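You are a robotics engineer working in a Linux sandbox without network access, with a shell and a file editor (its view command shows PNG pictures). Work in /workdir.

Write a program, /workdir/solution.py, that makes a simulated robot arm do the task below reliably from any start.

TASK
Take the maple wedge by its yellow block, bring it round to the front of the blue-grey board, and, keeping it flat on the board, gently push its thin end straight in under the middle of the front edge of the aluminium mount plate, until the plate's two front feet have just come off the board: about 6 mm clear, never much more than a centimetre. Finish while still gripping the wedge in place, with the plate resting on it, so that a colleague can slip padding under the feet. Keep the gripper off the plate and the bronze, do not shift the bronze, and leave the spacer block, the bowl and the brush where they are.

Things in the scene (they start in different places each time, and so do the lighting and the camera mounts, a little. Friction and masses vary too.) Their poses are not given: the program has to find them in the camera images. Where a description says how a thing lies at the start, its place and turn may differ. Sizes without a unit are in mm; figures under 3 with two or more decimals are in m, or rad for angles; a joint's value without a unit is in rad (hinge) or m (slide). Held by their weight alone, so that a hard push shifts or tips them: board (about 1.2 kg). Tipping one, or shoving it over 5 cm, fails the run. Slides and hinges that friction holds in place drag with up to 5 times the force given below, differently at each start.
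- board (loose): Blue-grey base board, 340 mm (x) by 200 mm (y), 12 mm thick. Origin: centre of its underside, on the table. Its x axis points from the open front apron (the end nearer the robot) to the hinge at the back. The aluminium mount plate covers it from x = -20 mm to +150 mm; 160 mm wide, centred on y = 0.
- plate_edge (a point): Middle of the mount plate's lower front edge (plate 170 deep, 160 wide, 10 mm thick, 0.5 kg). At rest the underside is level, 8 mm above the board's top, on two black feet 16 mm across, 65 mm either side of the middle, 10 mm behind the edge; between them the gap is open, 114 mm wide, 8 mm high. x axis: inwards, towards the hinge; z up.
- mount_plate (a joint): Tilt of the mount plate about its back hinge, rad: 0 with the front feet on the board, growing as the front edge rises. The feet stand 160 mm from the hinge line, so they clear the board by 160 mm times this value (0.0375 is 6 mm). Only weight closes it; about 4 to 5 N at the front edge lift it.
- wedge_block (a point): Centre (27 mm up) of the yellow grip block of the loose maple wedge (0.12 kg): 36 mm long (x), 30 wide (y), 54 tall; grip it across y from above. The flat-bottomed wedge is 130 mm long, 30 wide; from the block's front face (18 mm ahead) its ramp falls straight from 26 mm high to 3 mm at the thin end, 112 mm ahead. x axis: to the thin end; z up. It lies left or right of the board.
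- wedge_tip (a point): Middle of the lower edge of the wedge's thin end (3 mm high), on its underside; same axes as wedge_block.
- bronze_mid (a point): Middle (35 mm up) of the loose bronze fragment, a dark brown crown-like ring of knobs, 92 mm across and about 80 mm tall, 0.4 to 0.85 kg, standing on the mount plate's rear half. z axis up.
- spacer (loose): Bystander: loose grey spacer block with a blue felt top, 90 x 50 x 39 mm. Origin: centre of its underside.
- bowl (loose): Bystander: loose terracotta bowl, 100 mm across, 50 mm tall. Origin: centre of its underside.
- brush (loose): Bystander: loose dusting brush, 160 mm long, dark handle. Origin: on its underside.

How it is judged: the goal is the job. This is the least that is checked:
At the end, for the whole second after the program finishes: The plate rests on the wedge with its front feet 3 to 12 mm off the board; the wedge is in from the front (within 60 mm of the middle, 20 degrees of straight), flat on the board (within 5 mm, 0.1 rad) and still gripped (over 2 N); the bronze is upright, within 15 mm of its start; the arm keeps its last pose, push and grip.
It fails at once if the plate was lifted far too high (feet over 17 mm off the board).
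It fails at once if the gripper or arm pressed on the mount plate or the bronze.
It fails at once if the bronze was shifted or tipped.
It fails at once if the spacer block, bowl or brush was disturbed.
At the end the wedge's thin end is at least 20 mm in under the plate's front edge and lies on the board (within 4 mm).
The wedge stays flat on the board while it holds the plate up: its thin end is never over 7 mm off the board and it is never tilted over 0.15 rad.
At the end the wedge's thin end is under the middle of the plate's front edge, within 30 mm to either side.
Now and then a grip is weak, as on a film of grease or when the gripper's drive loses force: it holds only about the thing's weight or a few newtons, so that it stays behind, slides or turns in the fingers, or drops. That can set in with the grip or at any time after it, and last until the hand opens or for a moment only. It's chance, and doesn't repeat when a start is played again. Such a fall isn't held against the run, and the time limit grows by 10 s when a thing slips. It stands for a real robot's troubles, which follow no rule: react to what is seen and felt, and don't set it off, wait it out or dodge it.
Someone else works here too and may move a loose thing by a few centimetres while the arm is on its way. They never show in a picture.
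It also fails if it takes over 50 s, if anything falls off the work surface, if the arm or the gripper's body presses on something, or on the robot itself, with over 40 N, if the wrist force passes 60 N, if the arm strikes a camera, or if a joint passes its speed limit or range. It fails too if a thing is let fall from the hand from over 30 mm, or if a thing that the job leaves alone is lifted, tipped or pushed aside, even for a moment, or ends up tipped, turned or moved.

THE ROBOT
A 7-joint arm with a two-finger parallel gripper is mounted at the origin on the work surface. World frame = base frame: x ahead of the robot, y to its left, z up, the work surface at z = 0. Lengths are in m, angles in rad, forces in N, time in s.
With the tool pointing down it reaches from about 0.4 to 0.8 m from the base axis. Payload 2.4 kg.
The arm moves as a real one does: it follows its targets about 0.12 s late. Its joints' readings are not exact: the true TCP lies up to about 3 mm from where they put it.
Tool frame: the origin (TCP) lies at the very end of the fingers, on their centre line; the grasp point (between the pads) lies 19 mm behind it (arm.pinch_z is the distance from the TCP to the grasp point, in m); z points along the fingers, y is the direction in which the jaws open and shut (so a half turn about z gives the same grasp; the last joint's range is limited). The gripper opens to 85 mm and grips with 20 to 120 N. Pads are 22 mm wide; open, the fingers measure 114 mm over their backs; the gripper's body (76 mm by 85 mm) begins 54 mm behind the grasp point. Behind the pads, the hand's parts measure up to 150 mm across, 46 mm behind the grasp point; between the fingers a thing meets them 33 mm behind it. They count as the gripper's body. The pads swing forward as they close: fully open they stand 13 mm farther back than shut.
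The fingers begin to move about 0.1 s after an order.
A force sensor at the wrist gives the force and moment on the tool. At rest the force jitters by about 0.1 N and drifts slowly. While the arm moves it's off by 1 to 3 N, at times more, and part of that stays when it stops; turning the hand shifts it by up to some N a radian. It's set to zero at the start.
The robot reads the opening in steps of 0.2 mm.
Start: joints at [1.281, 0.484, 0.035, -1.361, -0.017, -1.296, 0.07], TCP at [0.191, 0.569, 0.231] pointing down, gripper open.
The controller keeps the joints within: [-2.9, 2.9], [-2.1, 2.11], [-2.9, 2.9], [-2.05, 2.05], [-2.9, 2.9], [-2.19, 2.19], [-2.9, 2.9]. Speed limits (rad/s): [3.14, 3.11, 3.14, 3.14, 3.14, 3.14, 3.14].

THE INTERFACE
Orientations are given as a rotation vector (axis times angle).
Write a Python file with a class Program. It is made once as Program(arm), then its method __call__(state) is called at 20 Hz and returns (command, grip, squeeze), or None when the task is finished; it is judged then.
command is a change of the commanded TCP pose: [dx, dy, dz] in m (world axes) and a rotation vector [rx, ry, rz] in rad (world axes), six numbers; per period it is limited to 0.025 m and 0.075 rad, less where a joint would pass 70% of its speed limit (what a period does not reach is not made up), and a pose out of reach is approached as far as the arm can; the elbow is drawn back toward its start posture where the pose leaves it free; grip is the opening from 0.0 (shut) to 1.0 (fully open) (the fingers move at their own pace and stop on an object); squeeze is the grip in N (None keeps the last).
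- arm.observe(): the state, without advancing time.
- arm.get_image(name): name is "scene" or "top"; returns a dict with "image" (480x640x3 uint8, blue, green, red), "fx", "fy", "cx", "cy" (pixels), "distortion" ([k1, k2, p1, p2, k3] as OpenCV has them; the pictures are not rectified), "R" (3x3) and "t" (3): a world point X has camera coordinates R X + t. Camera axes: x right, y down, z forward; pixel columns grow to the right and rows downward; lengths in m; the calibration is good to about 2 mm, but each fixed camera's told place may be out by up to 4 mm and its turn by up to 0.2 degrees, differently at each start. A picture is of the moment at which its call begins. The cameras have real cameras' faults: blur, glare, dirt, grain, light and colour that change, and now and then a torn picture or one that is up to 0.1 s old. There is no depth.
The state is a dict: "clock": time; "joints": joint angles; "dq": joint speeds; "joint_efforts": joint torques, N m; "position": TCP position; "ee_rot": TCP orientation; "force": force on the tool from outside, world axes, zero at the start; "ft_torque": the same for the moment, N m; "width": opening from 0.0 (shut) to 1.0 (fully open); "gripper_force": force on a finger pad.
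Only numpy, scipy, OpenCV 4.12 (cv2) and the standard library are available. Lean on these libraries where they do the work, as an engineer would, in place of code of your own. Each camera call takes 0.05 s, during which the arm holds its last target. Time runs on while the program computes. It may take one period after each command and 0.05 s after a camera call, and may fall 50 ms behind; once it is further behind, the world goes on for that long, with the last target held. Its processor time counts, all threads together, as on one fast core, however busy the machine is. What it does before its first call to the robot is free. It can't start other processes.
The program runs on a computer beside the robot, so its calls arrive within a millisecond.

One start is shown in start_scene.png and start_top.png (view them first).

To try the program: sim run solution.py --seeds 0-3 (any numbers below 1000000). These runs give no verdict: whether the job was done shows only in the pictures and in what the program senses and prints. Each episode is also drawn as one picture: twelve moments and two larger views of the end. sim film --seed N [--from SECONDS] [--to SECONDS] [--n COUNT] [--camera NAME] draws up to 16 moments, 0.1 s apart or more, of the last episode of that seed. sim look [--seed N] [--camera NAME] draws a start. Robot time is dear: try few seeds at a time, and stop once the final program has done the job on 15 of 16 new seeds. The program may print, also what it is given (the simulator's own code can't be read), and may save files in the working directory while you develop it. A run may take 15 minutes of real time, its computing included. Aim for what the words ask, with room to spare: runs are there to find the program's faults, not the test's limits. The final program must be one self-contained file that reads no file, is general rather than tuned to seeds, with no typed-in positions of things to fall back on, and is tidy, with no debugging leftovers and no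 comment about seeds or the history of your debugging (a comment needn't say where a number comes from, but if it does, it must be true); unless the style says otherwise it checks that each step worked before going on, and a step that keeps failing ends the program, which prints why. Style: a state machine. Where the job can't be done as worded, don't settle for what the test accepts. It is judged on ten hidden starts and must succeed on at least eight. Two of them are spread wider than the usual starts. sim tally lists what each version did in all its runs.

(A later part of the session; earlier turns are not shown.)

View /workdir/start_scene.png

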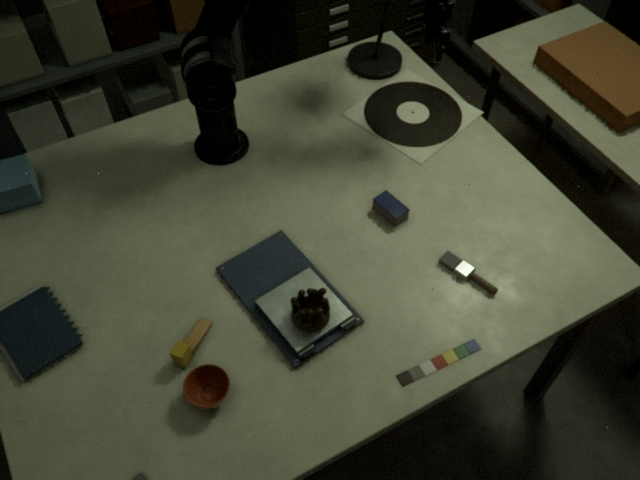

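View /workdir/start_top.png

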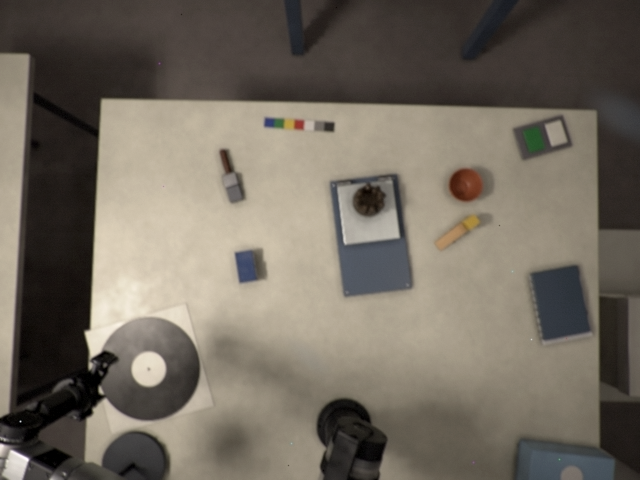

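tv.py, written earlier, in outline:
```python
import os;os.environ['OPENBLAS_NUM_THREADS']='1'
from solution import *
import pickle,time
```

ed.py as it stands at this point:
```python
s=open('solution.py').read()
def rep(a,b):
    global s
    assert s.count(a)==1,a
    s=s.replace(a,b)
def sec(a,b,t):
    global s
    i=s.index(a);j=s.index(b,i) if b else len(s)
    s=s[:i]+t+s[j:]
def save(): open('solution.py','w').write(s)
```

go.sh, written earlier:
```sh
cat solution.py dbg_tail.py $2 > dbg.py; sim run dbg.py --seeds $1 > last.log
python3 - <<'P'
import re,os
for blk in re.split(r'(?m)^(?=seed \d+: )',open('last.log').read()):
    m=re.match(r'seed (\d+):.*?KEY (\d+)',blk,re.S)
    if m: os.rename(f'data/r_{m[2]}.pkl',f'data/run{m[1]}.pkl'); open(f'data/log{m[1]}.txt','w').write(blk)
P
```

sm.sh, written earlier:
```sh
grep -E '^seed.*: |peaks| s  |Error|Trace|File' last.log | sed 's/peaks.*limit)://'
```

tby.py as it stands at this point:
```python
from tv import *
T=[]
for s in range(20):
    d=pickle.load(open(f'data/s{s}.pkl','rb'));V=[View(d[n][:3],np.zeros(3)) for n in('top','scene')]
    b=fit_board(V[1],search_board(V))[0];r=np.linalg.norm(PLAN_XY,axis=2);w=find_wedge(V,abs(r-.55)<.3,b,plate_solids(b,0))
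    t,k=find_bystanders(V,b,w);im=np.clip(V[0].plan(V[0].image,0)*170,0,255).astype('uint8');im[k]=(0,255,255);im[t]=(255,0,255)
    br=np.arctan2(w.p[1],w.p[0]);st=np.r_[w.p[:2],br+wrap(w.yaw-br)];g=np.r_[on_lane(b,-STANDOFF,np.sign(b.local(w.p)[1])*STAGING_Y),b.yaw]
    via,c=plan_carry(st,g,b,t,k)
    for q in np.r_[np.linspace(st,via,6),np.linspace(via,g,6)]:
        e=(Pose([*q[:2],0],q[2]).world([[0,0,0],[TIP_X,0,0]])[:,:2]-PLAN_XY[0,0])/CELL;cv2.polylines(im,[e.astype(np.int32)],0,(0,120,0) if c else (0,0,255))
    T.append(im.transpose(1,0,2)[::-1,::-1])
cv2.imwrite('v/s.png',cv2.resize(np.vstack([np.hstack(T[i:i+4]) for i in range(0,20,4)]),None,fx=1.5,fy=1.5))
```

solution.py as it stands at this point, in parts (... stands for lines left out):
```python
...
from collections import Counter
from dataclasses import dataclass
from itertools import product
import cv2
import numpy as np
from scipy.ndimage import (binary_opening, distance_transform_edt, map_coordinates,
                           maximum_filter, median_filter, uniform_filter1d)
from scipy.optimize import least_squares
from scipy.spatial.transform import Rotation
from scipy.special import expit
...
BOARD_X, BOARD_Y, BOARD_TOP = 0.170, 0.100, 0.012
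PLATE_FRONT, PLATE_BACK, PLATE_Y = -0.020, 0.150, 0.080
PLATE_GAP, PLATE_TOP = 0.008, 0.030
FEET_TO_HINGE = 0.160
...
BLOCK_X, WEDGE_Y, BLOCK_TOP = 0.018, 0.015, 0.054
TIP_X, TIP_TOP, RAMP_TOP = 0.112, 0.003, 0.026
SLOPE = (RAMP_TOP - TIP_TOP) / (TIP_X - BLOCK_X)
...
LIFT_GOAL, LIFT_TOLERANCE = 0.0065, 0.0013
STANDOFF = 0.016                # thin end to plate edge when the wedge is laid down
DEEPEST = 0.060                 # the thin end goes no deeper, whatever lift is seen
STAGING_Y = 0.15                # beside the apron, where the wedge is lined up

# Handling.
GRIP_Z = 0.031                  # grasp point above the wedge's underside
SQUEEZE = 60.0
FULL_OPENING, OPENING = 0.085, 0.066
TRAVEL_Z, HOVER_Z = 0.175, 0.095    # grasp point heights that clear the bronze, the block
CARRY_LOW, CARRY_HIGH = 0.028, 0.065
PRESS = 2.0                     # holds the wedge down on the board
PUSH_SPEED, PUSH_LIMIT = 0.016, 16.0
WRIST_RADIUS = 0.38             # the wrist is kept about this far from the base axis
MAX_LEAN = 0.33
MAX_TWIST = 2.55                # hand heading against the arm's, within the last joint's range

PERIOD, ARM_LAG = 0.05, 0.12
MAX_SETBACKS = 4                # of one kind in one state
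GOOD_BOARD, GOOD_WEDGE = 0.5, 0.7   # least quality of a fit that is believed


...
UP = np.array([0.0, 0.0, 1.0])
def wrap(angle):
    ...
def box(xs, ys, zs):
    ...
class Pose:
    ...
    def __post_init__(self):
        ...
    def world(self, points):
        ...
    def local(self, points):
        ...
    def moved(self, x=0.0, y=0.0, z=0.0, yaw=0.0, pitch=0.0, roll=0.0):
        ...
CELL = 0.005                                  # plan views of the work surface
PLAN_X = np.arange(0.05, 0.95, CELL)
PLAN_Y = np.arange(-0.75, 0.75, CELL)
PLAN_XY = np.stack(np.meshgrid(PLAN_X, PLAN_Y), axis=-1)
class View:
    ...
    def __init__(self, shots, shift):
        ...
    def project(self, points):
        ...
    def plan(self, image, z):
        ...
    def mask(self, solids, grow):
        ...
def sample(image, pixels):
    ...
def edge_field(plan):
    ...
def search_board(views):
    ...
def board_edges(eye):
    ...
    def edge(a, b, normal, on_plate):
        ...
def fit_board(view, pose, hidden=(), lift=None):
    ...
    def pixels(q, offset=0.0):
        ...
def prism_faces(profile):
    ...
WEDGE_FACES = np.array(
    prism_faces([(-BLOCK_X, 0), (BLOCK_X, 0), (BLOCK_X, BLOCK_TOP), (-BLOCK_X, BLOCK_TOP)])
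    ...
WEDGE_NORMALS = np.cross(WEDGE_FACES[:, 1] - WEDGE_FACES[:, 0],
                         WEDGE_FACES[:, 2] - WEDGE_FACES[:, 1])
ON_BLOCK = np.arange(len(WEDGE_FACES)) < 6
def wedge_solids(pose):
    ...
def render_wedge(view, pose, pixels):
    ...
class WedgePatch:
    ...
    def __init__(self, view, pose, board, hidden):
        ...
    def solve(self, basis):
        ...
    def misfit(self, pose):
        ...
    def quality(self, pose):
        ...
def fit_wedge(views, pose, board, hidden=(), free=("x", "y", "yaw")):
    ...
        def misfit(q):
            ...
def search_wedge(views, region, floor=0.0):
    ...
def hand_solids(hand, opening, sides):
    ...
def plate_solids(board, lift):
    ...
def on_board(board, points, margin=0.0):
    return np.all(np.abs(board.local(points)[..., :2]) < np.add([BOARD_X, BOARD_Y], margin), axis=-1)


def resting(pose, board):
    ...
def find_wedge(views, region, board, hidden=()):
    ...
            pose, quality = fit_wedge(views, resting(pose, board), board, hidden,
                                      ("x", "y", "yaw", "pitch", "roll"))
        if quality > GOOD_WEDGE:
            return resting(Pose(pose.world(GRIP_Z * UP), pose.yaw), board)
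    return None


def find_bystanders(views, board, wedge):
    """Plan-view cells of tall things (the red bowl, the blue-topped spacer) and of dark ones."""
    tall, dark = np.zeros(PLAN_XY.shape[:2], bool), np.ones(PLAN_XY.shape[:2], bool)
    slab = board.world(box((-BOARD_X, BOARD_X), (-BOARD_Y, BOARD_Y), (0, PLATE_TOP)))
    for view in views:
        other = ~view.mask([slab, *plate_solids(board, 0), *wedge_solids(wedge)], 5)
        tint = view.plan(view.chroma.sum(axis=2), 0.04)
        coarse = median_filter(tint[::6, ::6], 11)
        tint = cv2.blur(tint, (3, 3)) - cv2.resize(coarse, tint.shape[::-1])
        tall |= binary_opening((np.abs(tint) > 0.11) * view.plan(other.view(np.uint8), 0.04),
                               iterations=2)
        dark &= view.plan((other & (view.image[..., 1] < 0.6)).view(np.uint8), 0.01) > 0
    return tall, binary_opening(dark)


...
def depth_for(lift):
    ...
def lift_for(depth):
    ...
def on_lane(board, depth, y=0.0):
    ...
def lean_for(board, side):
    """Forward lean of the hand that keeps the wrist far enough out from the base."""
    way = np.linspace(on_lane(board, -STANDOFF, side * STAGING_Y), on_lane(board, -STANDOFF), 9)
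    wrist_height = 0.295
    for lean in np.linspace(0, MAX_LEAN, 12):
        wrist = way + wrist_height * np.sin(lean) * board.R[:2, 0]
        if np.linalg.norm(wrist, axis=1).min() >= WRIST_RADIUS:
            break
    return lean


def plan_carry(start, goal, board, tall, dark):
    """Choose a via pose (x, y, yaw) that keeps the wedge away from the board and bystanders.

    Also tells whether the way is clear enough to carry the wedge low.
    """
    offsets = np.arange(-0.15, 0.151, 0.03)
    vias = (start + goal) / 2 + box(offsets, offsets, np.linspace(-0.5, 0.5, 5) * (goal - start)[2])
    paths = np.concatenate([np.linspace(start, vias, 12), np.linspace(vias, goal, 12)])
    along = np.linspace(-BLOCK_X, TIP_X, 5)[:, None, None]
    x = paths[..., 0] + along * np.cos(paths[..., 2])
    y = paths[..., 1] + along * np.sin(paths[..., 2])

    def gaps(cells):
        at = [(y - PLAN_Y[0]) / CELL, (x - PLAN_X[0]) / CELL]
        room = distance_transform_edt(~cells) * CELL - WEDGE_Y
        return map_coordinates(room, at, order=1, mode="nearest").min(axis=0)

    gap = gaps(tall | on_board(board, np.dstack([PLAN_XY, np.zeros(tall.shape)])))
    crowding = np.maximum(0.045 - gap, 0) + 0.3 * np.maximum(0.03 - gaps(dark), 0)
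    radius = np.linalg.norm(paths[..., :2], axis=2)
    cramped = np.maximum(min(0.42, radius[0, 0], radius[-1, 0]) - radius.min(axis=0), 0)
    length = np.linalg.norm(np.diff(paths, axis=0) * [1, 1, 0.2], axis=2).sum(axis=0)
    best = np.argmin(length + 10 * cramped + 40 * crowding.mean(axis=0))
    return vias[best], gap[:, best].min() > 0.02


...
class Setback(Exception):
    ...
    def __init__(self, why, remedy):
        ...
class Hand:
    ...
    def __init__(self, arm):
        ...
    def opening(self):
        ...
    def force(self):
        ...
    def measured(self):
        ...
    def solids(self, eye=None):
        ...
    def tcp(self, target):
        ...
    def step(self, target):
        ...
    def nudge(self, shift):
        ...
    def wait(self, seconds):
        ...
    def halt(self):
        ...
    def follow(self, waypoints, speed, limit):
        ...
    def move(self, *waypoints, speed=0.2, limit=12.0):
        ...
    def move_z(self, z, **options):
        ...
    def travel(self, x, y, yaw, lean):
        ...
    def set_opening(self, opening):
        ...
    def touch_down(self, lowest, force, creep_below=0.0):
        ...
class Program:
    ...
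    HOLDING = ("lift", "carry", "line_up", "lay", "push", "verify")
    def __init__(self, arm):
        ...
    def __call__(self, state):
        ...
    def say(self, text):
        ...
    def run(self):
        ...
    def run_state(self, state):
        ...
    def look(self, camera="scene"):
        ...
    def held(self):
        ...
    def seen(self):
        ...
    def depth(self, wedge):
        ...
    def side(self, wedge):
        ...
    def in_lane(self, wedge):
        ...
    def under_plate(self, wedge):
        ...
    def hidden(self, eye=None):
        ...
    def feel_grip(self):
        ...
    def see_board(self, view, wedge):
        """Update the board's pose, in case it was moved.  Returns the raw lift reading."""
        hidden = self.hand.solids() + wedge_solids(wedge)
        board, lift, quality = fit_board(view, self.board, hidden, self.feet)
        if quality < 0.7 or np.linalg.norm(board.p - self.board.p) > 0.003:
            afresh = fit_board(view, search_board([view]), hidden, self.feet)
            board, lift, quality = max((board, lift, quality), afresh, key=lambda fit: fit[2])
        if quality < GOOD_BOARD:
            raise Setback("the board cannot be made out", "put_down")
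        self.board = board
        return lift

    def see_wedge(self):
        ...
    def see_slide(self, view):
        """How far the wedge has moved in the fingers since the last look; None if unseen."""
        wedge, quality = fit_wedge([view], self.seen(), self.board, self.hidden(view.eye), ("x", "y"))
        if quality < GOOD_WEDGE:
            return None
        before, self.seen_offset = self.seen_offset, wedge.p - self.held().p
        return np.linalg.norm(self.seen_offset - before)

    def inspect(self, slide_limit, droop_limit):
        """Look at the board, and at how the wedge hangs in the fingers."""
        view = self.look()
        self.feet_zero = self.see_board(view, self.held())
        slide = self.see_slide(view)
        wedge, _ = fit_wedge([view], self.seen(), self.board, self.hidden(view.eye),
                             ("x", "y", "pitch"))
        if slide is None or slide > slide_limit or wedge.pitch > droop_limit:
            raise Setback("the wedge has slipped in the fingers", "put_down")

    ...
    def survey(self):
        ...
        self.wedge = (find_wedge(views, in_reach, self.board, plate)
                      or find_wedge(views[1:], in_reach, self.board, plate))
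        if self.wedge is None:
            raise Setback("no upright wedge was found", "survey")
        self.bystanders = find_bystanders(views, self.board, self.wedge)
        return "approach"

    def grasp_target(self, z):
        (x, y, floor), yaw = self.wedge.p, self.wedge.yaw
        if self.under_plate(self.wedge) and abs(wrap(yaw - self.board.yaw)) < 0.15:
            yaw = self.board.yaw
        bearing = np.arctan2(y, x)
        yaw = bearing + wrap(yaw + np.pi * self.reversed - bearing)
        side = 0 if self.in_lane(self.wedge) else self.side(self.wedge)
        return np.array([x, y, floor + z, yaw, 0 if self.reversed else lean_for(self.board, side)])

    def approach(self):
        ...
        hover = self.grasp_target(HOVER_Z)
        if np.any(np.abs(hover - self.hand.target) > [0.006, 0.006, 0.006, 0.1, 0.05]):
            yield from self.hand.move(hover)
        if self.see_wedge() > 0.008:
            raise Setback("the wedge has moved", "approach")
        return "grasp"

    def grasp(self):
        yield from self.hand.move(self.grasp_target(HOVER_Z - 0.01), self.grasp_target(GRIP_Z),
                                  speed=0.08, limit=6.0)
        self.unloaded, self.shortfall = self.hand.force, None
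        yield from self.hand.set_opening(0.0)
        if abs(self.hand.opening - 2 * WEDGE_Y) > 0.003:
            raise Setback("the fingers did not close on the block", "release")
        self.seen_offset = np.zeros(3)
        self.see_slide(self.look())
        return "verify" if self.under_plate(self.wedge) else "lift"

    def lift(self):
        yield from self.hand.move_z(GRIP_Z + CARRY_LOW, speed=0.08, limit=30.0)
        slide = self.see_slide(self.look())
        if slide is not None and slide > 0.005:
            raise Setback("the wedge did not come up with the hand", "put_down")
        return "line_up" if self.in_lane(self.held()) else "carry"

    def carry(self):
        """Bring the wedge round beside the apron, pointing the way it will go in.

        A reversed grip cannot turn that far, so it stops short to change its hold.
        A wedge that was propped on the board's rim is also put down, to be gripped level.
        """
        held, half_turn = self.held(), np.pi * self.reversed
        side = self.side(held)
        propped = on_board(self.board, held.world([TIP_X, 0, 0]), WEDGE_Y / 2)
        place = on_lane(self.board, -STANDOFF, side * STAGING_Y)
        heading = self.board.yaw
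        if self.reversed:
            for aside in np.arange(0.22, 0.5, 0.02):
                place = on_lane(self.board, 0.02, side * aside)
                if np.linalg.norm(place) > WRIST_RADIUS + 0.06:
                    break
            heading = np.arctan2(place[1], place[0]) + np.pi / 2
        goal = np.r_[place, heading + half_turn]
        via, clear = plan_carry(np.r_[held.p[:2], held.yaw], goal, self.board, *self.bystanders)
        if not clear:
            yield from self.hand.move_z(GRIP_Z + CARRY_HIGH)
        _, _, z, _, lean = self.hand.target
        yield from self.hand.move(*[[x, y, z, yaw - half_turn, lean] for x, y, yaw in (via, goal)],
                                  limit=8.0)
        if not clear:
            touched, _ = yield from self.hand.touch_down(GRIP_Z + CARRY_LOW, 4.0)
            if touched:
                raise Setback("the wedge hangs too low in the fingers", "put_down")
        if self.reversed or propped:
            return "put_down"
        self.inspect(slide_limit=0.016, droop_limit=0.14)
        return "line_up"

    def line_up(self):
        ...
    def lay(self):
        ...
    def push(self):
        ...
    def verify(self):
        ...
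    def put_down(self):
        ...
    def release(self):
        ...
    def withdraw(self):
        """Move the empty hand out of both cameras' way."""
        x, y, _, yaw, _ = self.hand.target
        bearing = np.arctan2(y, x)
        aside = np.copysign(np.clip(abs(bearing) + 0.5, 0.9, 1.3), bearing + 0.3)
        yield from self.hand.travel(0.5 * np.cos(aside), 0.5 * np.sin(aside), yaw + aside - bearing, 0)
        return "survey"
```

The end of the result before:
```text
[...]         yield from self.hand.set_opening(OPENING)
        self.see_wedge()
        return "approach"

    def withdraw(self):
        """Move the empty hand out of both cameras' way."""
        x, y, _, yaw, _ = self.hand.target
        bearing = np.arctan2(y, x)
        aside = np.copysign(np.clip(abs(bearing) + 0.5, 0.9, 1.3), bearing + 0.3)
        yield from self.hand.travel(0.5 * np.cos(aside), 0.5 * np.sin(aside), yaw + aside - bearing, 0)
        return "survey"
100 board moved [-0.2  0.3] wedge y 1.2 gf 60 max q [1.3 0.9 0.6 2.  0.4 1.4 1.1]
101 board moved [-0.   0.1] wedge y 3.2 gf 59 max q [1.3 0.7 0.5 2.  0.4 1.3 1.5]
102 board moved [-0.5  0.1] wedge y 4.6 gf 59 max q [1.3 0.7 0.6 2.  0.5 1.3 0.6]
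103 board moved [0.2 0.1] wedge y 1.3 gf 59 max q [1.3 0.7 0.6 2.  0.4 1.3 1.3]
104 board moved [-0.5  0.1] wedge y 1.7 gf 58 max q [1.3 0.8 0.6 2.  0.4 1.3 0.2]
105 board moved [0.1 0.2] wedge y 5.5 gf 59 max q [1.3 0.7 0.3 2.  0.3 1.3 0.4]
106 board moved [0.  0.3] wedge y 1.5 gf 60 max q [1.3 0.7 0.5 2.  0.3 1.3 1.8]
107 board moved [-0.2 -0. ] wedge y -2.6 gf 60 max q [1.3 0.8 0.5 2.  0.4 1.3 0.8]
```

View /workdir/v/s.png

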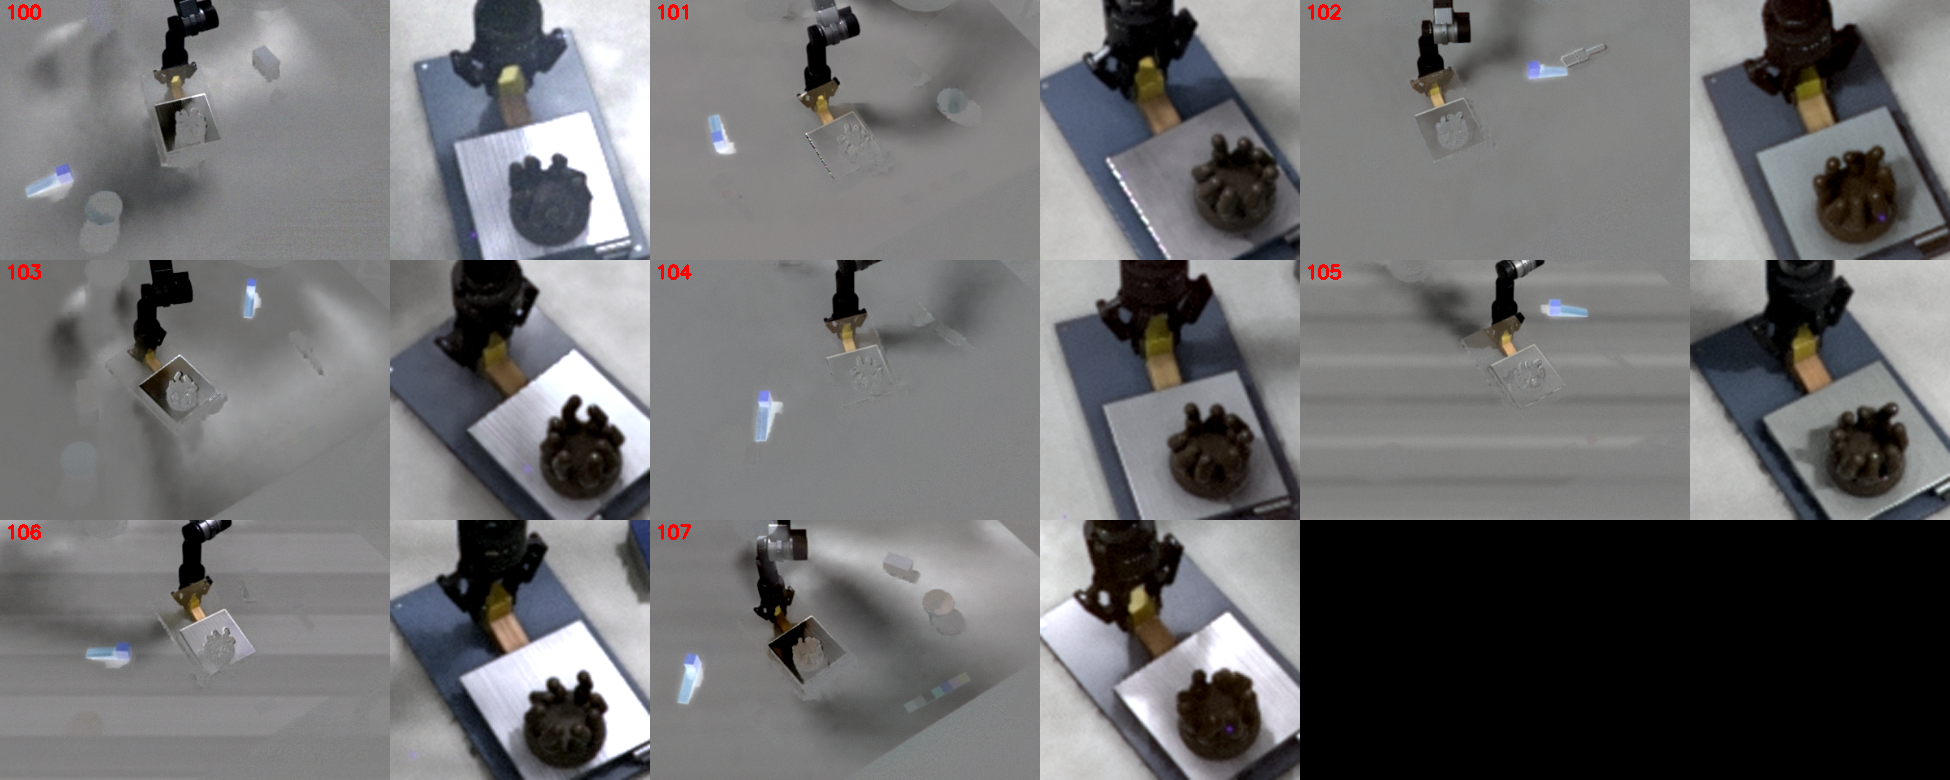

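```bash
cd /workdir; cat > br.py <<'E'
from tv import *
log,REC,FITS,by=pickle.load(open('data/run102.pkl','rb'));T=[];ref=None
for n,c,sh in REC[1:]:
    im=sh[0]['image'];t=cv2.resize(cv2.convertScaleAbs(im[180:270,340:460],alpha=1.4),None,fx=4,fy=4,interpolation=cv2.INTER_CUBIC);cv2.putText(t,n,(5,18),0,.6,(0,0,255),2);T.append(t)
    g=im[196:236,408:462,1].astype('float32')
    if ref is None: ref=g
    print(n,(cv2.findTransformECC(ref,g,np.eye(2,3,dtype='float32'),cv2.MOTION_EUCLIDEAN)[1].ravel()[[1,2,5]]*[100,1,1]).round(2).tolist())
cv2.imwrite('v/s.png',np.vstack([np.hstack(T[:4]),np.hstack(T[4:8])]))
E
python3 br.py; head -12 data/log104.txt | cut -c1-120
```

View /workdir/v/s.png

```text
survey [-0.0, -0.0, 0.0]
approach [-1.97, -0.28, -0.73]
approach [-1.69, 0.3, -0.53]
grasp [-1.84, 0.49, -0.7]
lift [-0.19, 1.35, 0.24]
carry [0.78, 1.16, 0.62]
line_up [0.82, 1.15, 0.63]
verify [0.9, 1.14, 0.61]
seed 104: ran (25.45 s, 0.25 s of it while the program computed)
  peaks (forces smoothed over 0.04 s; joint_speed as a share of its limit): {'wrist_N': 11.1, 'joint_speed': 0.43}
  printed:
      0.0 > survey [190.7 568.5 249.6] yaw 1.25 lean 0.00 w 85.0 gf 0 q7 0.07 q4 -1.36 
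          B [557.6  72.3] -0.224 lift 0.0 q 0.91
          B [565.1  69.4] -0.228 lift 0.0 q 0.96
          W 2 xyyw [ 562.4 -221.7    0. ] d [ 2.4 -1.7  0. ] yaw -0.58 dy -0.020 pitch 0.000 q 0.96
      0.1 > approach [190.7 568.5 249.6] yaw 1.25 lean 0.00 w 85.0 gf 0 q7 0.07 q4 -1.36 
          B [560.7  71. ] -0.228 lift -1.4 q 0.96
          W 1 xyyw [ 562.3 -221.9    0. ] d [-0.1 -0.1  0. ] yaw -0.58 dy -0.002 pitch 0.000 q 0.97
          B [560.7  70.9] -0.228 lift -1.2 q 0.96
          W 1 xyyw [ 562.1 -221.5    0. ] d [-0.2  0.4  0. ] yaw -0.58 dy -0.002 pitch 0.000 q 0.96
```

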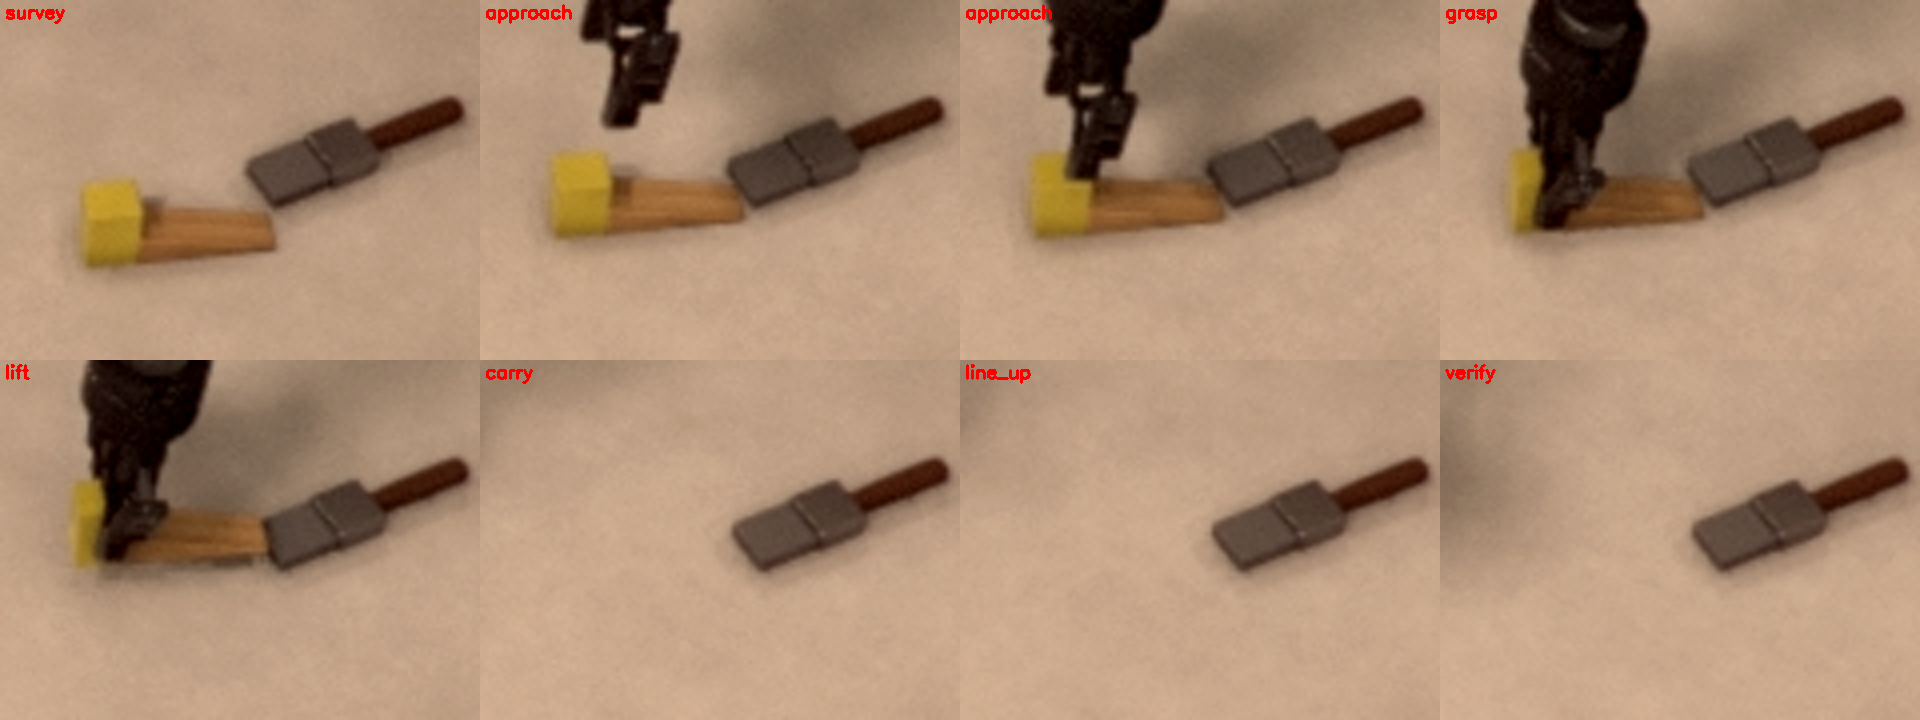

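```bash
cd /workdir; python3 - <<'E'
from ed import *
sec('        tint = view.plan(view.chroma.sum','    return tall, binary_opening(dark)','''        tint = cv2.blur(view.plan(view.chroma.sum(axis=2), 0.04), (3, 3))
        tall |= binary_opening((np.abs(tint - surround(tint)) > 0.11) * view.plan(other, 0.04),
                               iterations=2)
        light = view.plan(cv2.blur(view.image[..., 1], (2, 2)), 0.01)
        dark &= (light < 0.78 * surround(light)) & (view.plan(other, 0.01) > 0)
''')
rep('''        other = ~view.mask([slab, *plate_solids(board, 0), *wedge_solids(wedge)], 5)
''','''        other = np.uint8(~view.mask([slab, *plate_solids(board, 0), *wedge_solids(wedge)], 4))
''')
rep('def find_bystanders','''def surround(plan):
    """The plan view with small things smoothed away."""
    return cv2.resize(median_filter(plan[::6, ::6], 11), plan.shape[::-1])


def find_bystanders''')
rep('def plan_carry','''def clearance(cells, points):
    """Gap between the plan-view cells and the wedge's side, for points on its centre line."""
    room = distance_transform_edt(~cells) * CELL - WEDGE_Y
    return sample(room[..., None], (points[..., :2] - PLAN_XY[0, 0]) / CELL)[..., 0]


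def board_cells(board):
    return on_board(board, np.dstack([PLAN_XY, np.zeros(PLAN_XY.shape[:2])]))


def plan_draw_out(wedge, board, tall, dark):
    """A short slide that frees the thin end if it may lie under something, or else None."""
    spine = wedge.world([[x, 0, 0] for x in np.linspace(-BLOCK_X, TIP_X, 6)])
    thin_end = spine[-2:]
    if clearance(tall | dark, thin_end).min() > 0.022:
        return None
    angles = wedge.yaw + np.linspace(0.5, 1.5, 7) * np.pi
    slides = 0.025 * np.column_stack([np.cos(angles), np.sin(angles), np.zeros(len(angles))])
    freed = clearance(tall | dark, thin_end + slides[:, None]).min(axis=1)
    room = clearance(tall | board_cells(board), spine + slides[:, None]).min(axis=1)
    return slides[np.argmax(freed + 3 * np.minimum(room, 0.02))]


def plan_carry''')
sec('    along = np.linspace(-BLOCK_X, TIP_X, 5)[','    radius = np.linalg.norm(paths','''    heading = np.stack([np.cos(paths[..., 2]), np.sin(paths[..., 2])], axis=-1)
    spines = np.array([paths[..., :2] + x * heading for x in np.linspace(-BLOCK_X, TIP_X, 5)])
    gap = clearance(tall | board_cells(board), spines).min(axis=0)
    dark_gap = clearance(dark, spines).min(axis=0)
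    crowding = np.maximum(0.045 - gap, 0) + 0.3 * np.maximum(0.03 - dark_gap, 0)
''')
rep('''    def lift(self):
''','''    def lift(self):
        """Raise the wedge a little and see that it has come along."""
        draw_out = plan_draw_out(self.held(), self.board, *self.bystanders)
        if draw_out is not None and not on_board(self.board, self.wedge.p):
            skim = self.hand.target + [0, 0, 0.001, 0, 0]
            yield from self.hand.move(skim, skim + [*draw_out, 0, 0], speed=(0.01, 0.04), limit=30.0)
''')
rep('''    def grasp(self):
''','''    def grasp(self):
        """Close the fingers on the block and note how the wedge sits in them."""
''')
rep('np.arange(0.22, 0.5, 0.02)','np.arange(0.25, 0.5, 0.02)')
rep('0.085, 0.066','0.085, 0.060')
save()
E
sed -i 's/^    via,c=plan_carry/    print(s,plan_draw_out(w,b,t,k),end="; ")\n&/' tby.py; python3 tby.py; cp v/s.png v/by.png; echo; bash go.sh 102; bash sm.sh; python3 br.py
```

View /workdir/v/by.png

View /workdir/v/s.png

```text
0 None; 1 None; 2 None; 3 None; 4 None; 5 None; 6 None; 7 None; 8 None; 9 None; 10 None; 11 None; 12 None; 13 None; 14 None; 15 None; 16 None; 17 None; 18 None; 19 None; 
seed 102: ran (21.09 s, 0.24 s of it while the program computed)
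   {'wrist_N': 10.88, 'joint_speed': 0.24}; upsets: ['wedge was moved 26 mm at 1.7 s']
      2.4 s  approach: the wedge has moved
     19.8 s  done: the feet are 5.8 mm clear
seed 102 drawn, picture: /workdir/pics/film_50_102.png
survey [-0.0, -0.0, 0.0]
approach [-2.0, -0.26, -0.74]
approach [-1.61, 0.25, -0.51]
grasp [-1.95, 0.5, -0.75]
lift [-1.04, 0.21, -0.35]
carry [0.39, 0.04, 0.19]
line_up [0.48, 0.06, 0.21]
verify [0.46, 0.04, 0.17]
```

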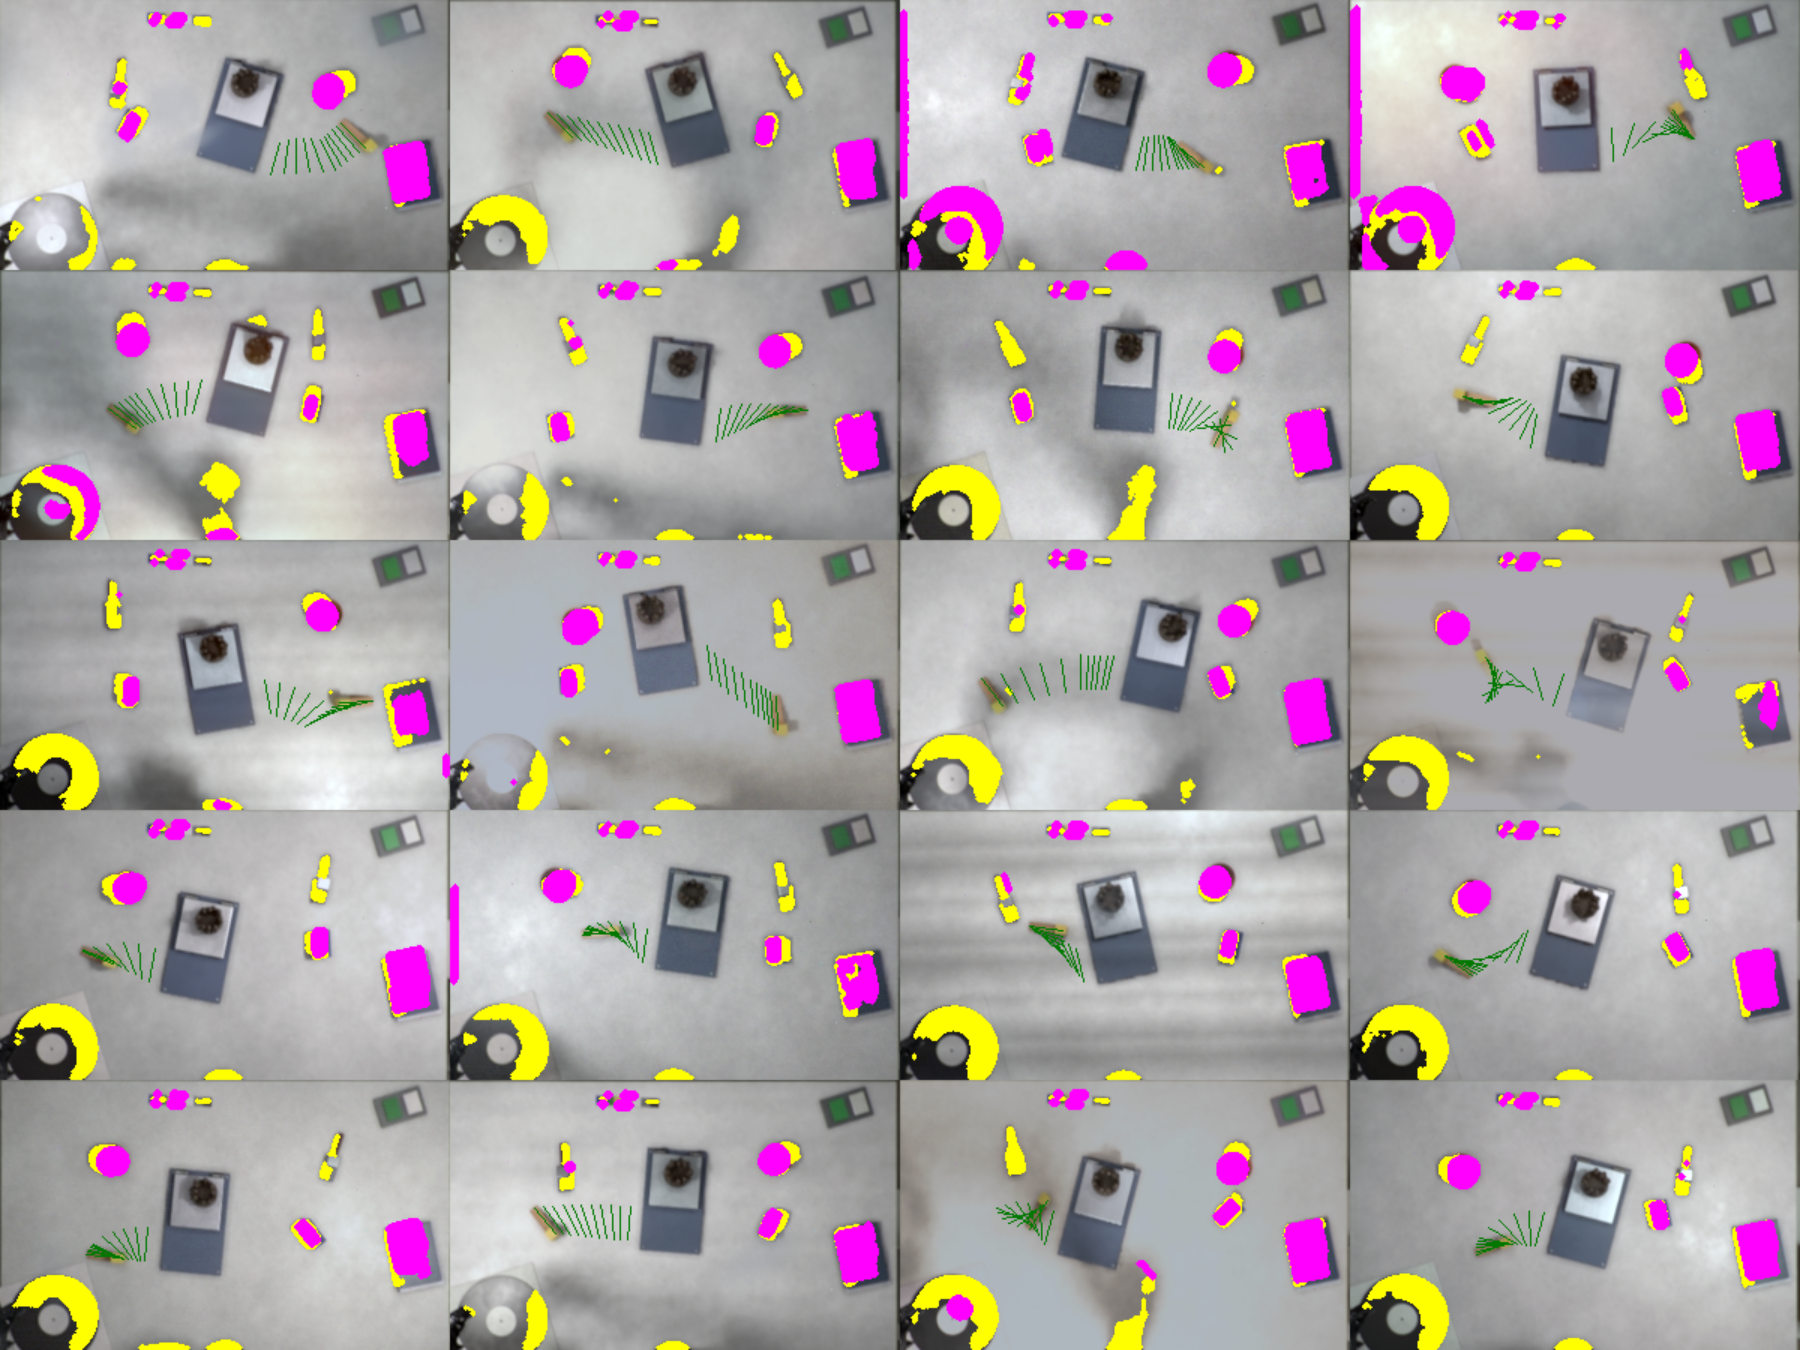

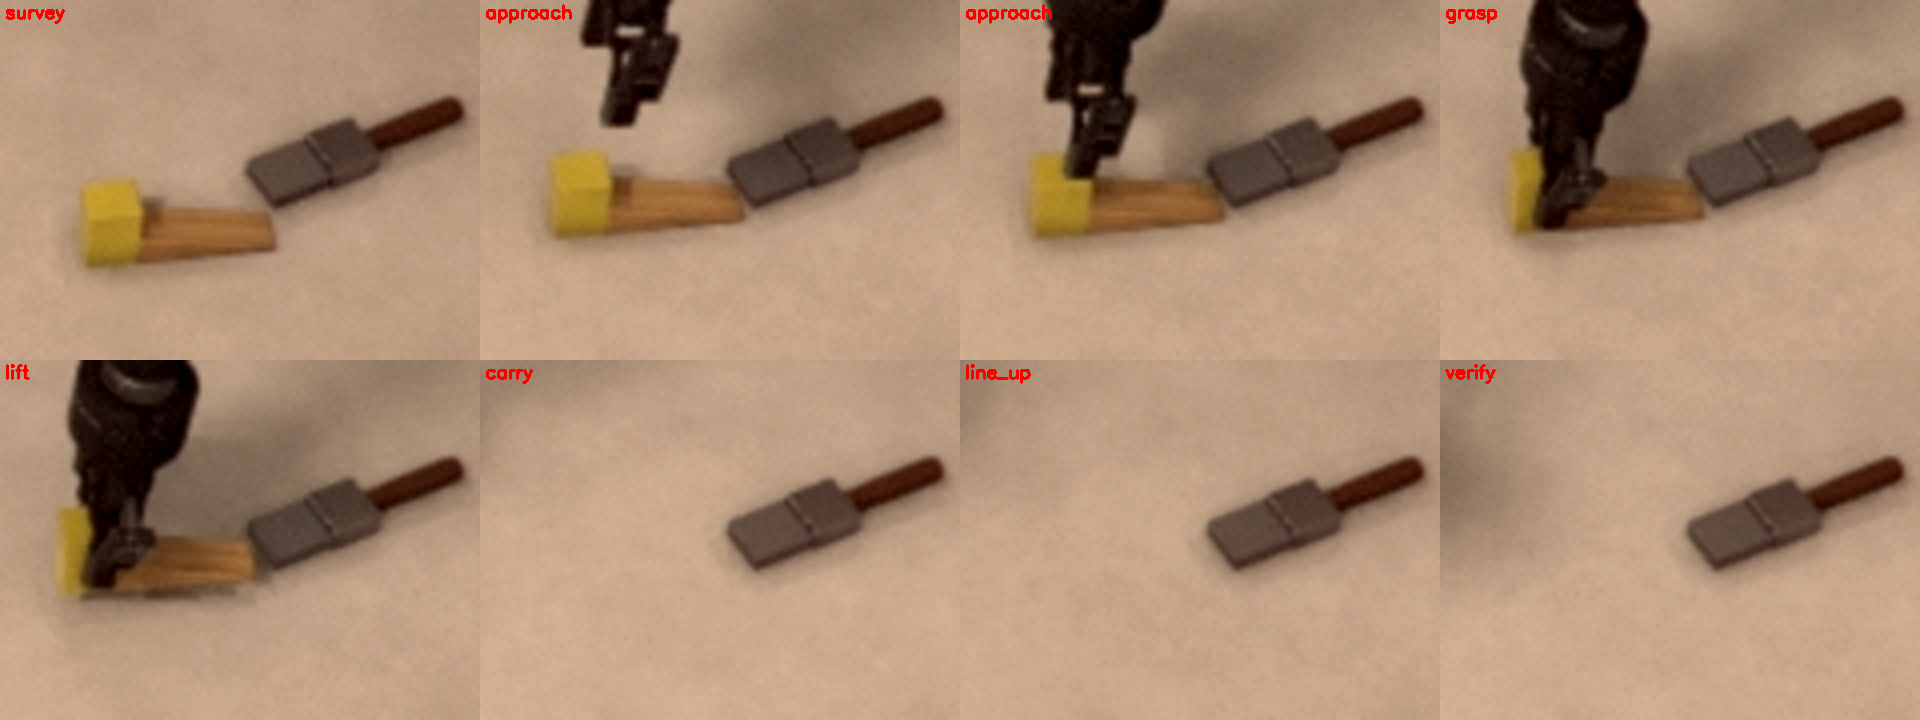

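```bash
cd /workdir; python3 - <<'E'
from ed import *
rep('''            raise Setback("the board cannot be made out", "put_down")''','''            raise Setback("the board cannot be made out",
                          "put_down" if self.hand.grip == 0 else "withdraw")''')
rep('''    wrist_height = 0.295
''','')
rep('wrist_height *','WRIST_HEIGHT *')
rep('MAX_LEAN = 0.33\n','WRIST_HEIGHT = 0.295            # from the grasp point to the wrist\nMAX_LEAN = 0.33\n')
rep('''    def grasp_target(self, z):
''','''    def grasp_target(self, z):
        """The hand's target over the block, `z` above the wedge's underside."""
''')
rep('''    return np.all(np.abs(board.local(points)[..., :2]) < np.add([BOARD_X, BOARD_Y], margin), axis=-1)''','''    limits = [BOARD_X + margin, BOARD_Y + margin]
    return np.all(np.abs(board.local(points)[..., :2]) < limits, axis=-1)''')
rep('''self.hidden(view.eye), ("x", "y"))''','''self.hidden(view.eye),
                                   ("x", "y"))''')
rep('''0.5 * np.sin(aside), yaw + aside''','''0.5 * np.sin(aside),
                                    yaw + aside''')
save()
E
awk 'length>100' solution.py; sed -n 1,58p solution.py; sim run solution.py --seeds 2000-2007 > last.log; cp last.log f1.log; bash sm.sh; sim film --seed 2000 --n 2 --camera scene; python3 -c "
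import cv2,glob;print([(f,cv2.imread(f).shape) for f in glob.glob('pics/*2000*')])"
```

```text
            yield from self.hand.move(skim, skim + [*draw_out, 0, 0], speed=(0.01, 0.04), limit=30.0)
"""Slide the maple wedge under the mount plate until its front feet are 6 mm clear.

The board and the wedge are found by fitting their known shapes to the camera
pictures.  A state machine then picks the wedge up, lays it on the board by
touch, pushes it in, and measures the plate's lift in the scene camera.
Units: m, rad, N, s.
"""
from collections import Counter
from dataclasses import dataclass
from itertools import product

import cv2
import numpy as np
from scipy.ndimage import (binary_opening, distance_transform_edt, map_coordinates,
                           maximum_filter, median_filter, uniform_filter1d)
from scipy.optimize import least_squares
from scipy.spatial.transform import Rotation
from scipy.special import expit

cv2.setNumThreads(1)

# Board and plate, in the board's frame.
BOARD_X, BOARD_Y, BOARD_TOP = 0.170, 0.100, 0.012
PLATE_FRONT, PLATE_BACK, PLATE_Y = -0.020, 0.150, 0.080
PLATE_GAP, PLATE_TOP = 0.008, 0.030
FEET_TO_HINGE = 0.160

# Wedge, in a frame on its underside below the centre of the block.
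BLOCK_X, WEDGE_Y, BLOCK_TOP = 0.018, 0.015, 0.054
TIP_X, TIP_TOP, RAMP_TOP = 0.112, 0.003, 0.026
SLOPE = (RAMP_TOP - TIP_TOP) / (TIP_X - BLOCK_X)

# The job.
LIFT_GOAL, LIFT_TOLERANCE = 0.0065, 0.0013
STANDOFF = 0.016                # thin end to plate edge when the wedge is laid down
DEEPEST = 0.060                 # the thin end goes no deeper, whatever lift is seen
STAGING_Y = 0.15                # beside the apron, where the wedge is lined up

# Handling.
GRIP_Z = 0.031                  # grasp point above the wedge's underside
SQUEEZE = 60.0
FULL_OPENING, OPENING = 0.085, 0.060
TRAVEL_Z, HOVER_Z = 0.175, 0.095    # grasp point heights that clear the bronze, the block
CARRY_LOW, CARRY_HIGH = 0.028, 0.065
PRESS = 2.0                     # holds the wedge down on the board
PUSH_SPEED, PUSH_LIMIT = 0.016, 16.0
WRIST_RADIUS = 0.38             # the wrist is kept about this far from the base axis
WRIST_HEIGHT = 0.295            # from the grasp point to the wrist
MAX_LEAN = 0.33
MAX_TWIST = 2.55                # hand heading against the arm's, within the last joint's range

PERIOD, ARM_LAG = 0.05, 0.12
MAX_SETBACKS = 4                # of one kind in one state
GOOD_BOARD, GOOD_WEDGE = 0.5, 0.7   # least quality of a fit that is believed


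# ------------------------------------------------------------------ geometry

seed 2000: ran (34.32 s, 0.42 s of it while the program computed)
   {'wrist_N': 16.92, 'joint_speed': 0.39}; upsets: ['wedge was moved 18 mm at 1.9 s']
      3.0 s  approach: the wedge has moved
      9.6 s  carry: the wedge has slipped in the fingers
     16.4 s  approach: the wedge has moved
     33.0 s  done: the feet are 5.4 mm clear
seed 2001: ran (31.04 s, 0.29 s of it while the program computed)
   {'wrist_N': 5.7, 'joint_speed': 0.4}
      6.9 s  lift: the wedge did not come up with the hand
     29.7 s  done: the feet are 6.5 mm clear
seed 2002: ran (20.16 s, 0.31 s of it while the program computed)
   {'wrist_N': 11.55, 'joint_speed': 0.26}
     18.9 s  done: the feet are 6.2 mm clear
seed 2003: ran (21.0 s, 0.3 s of it while the program computed)
   {'wrist_N': 10.93, 'joint_speed': 0.58}
     19.7 s  done: the feet are 6.7 mm clear
seed 2004: ran (44.24 s, 0.24 s of it while the program computed)
   {'wrist_N': 10.16, 'joint_speed': 0.41}; upsets: ['wedge was moved 35 mm at 3.2 s']
      4.0 s  approach: the wedge has moved
     22.8 s  carry: the wedge has slipped in the fingers
     41.5 s  verify: the feet are 5.1 mm clear
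     42.9 s  done: the feet are 6.6 mm clear
seed 2005: ran (20.17 s, 0.28 s of it while the program computed)
   {'wrist_N': 9.81, 'joint_speed': 0.32}; upsets: ['wedge was moved 27 mm at 1.6 s']
      2.1 s  approach: the wedge has moved
     18.9 s  done: the feet are 6.2 mm clear
seed 2006: ran (20.84 s, 0.34 s of it while the program computed)
   {'wrist_N': 8.33, 'joint_speed': 0.36}; upsets: ['wedge was moved 24 mm at 3.0 s']
      3.6 s  approach: the wedge has moved
     19.5 s  done: the feet are 5.7 mm clear
seed 2007: ran (15.85 s, 0.35 s of it while the program computed)
   {'wrist_N': 15.31, 'joint_speed': 0.23}; upsets: ['wedge was moved 34 mm at 3.7 s']
      4.4 s  approach: the wedge has moved
      7.0 s  grasp: the hand met something
      9.6 s  grasp: the hand met something
     12.1 s  grasp: the hand met something
     14.6 s  giving up in grasp: the hand met something
seed 2000 drawn, picture: /workdir/pics/film_58_2000.png
seed 2001 drawn, picture: /workdir/pics/film_58_2001.png
seed 2002 drawn, picture: /workdir/pics/film_58_2002.png
seed 2003 drawn, picture: /workdir/pics/film_58_2003.png
seed 2004 drawn, picture: /workdir/pics/film_58_2004.png
seed 2005 drawn, picture: /workdir/pics/film_58_2005.png
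seed 2006 drawn, picture: /workdir/pics/film_58_2006.png
seed 2007 drawn, picture: /workdir/pics/film_58_2007.png
picture: /workdir/pics/part_1_2000.png
[('pics/film_58_2000.png', (1125, 1200, 3)), ('pics/part_1_2000.png', (450, 1200, 3))]
```

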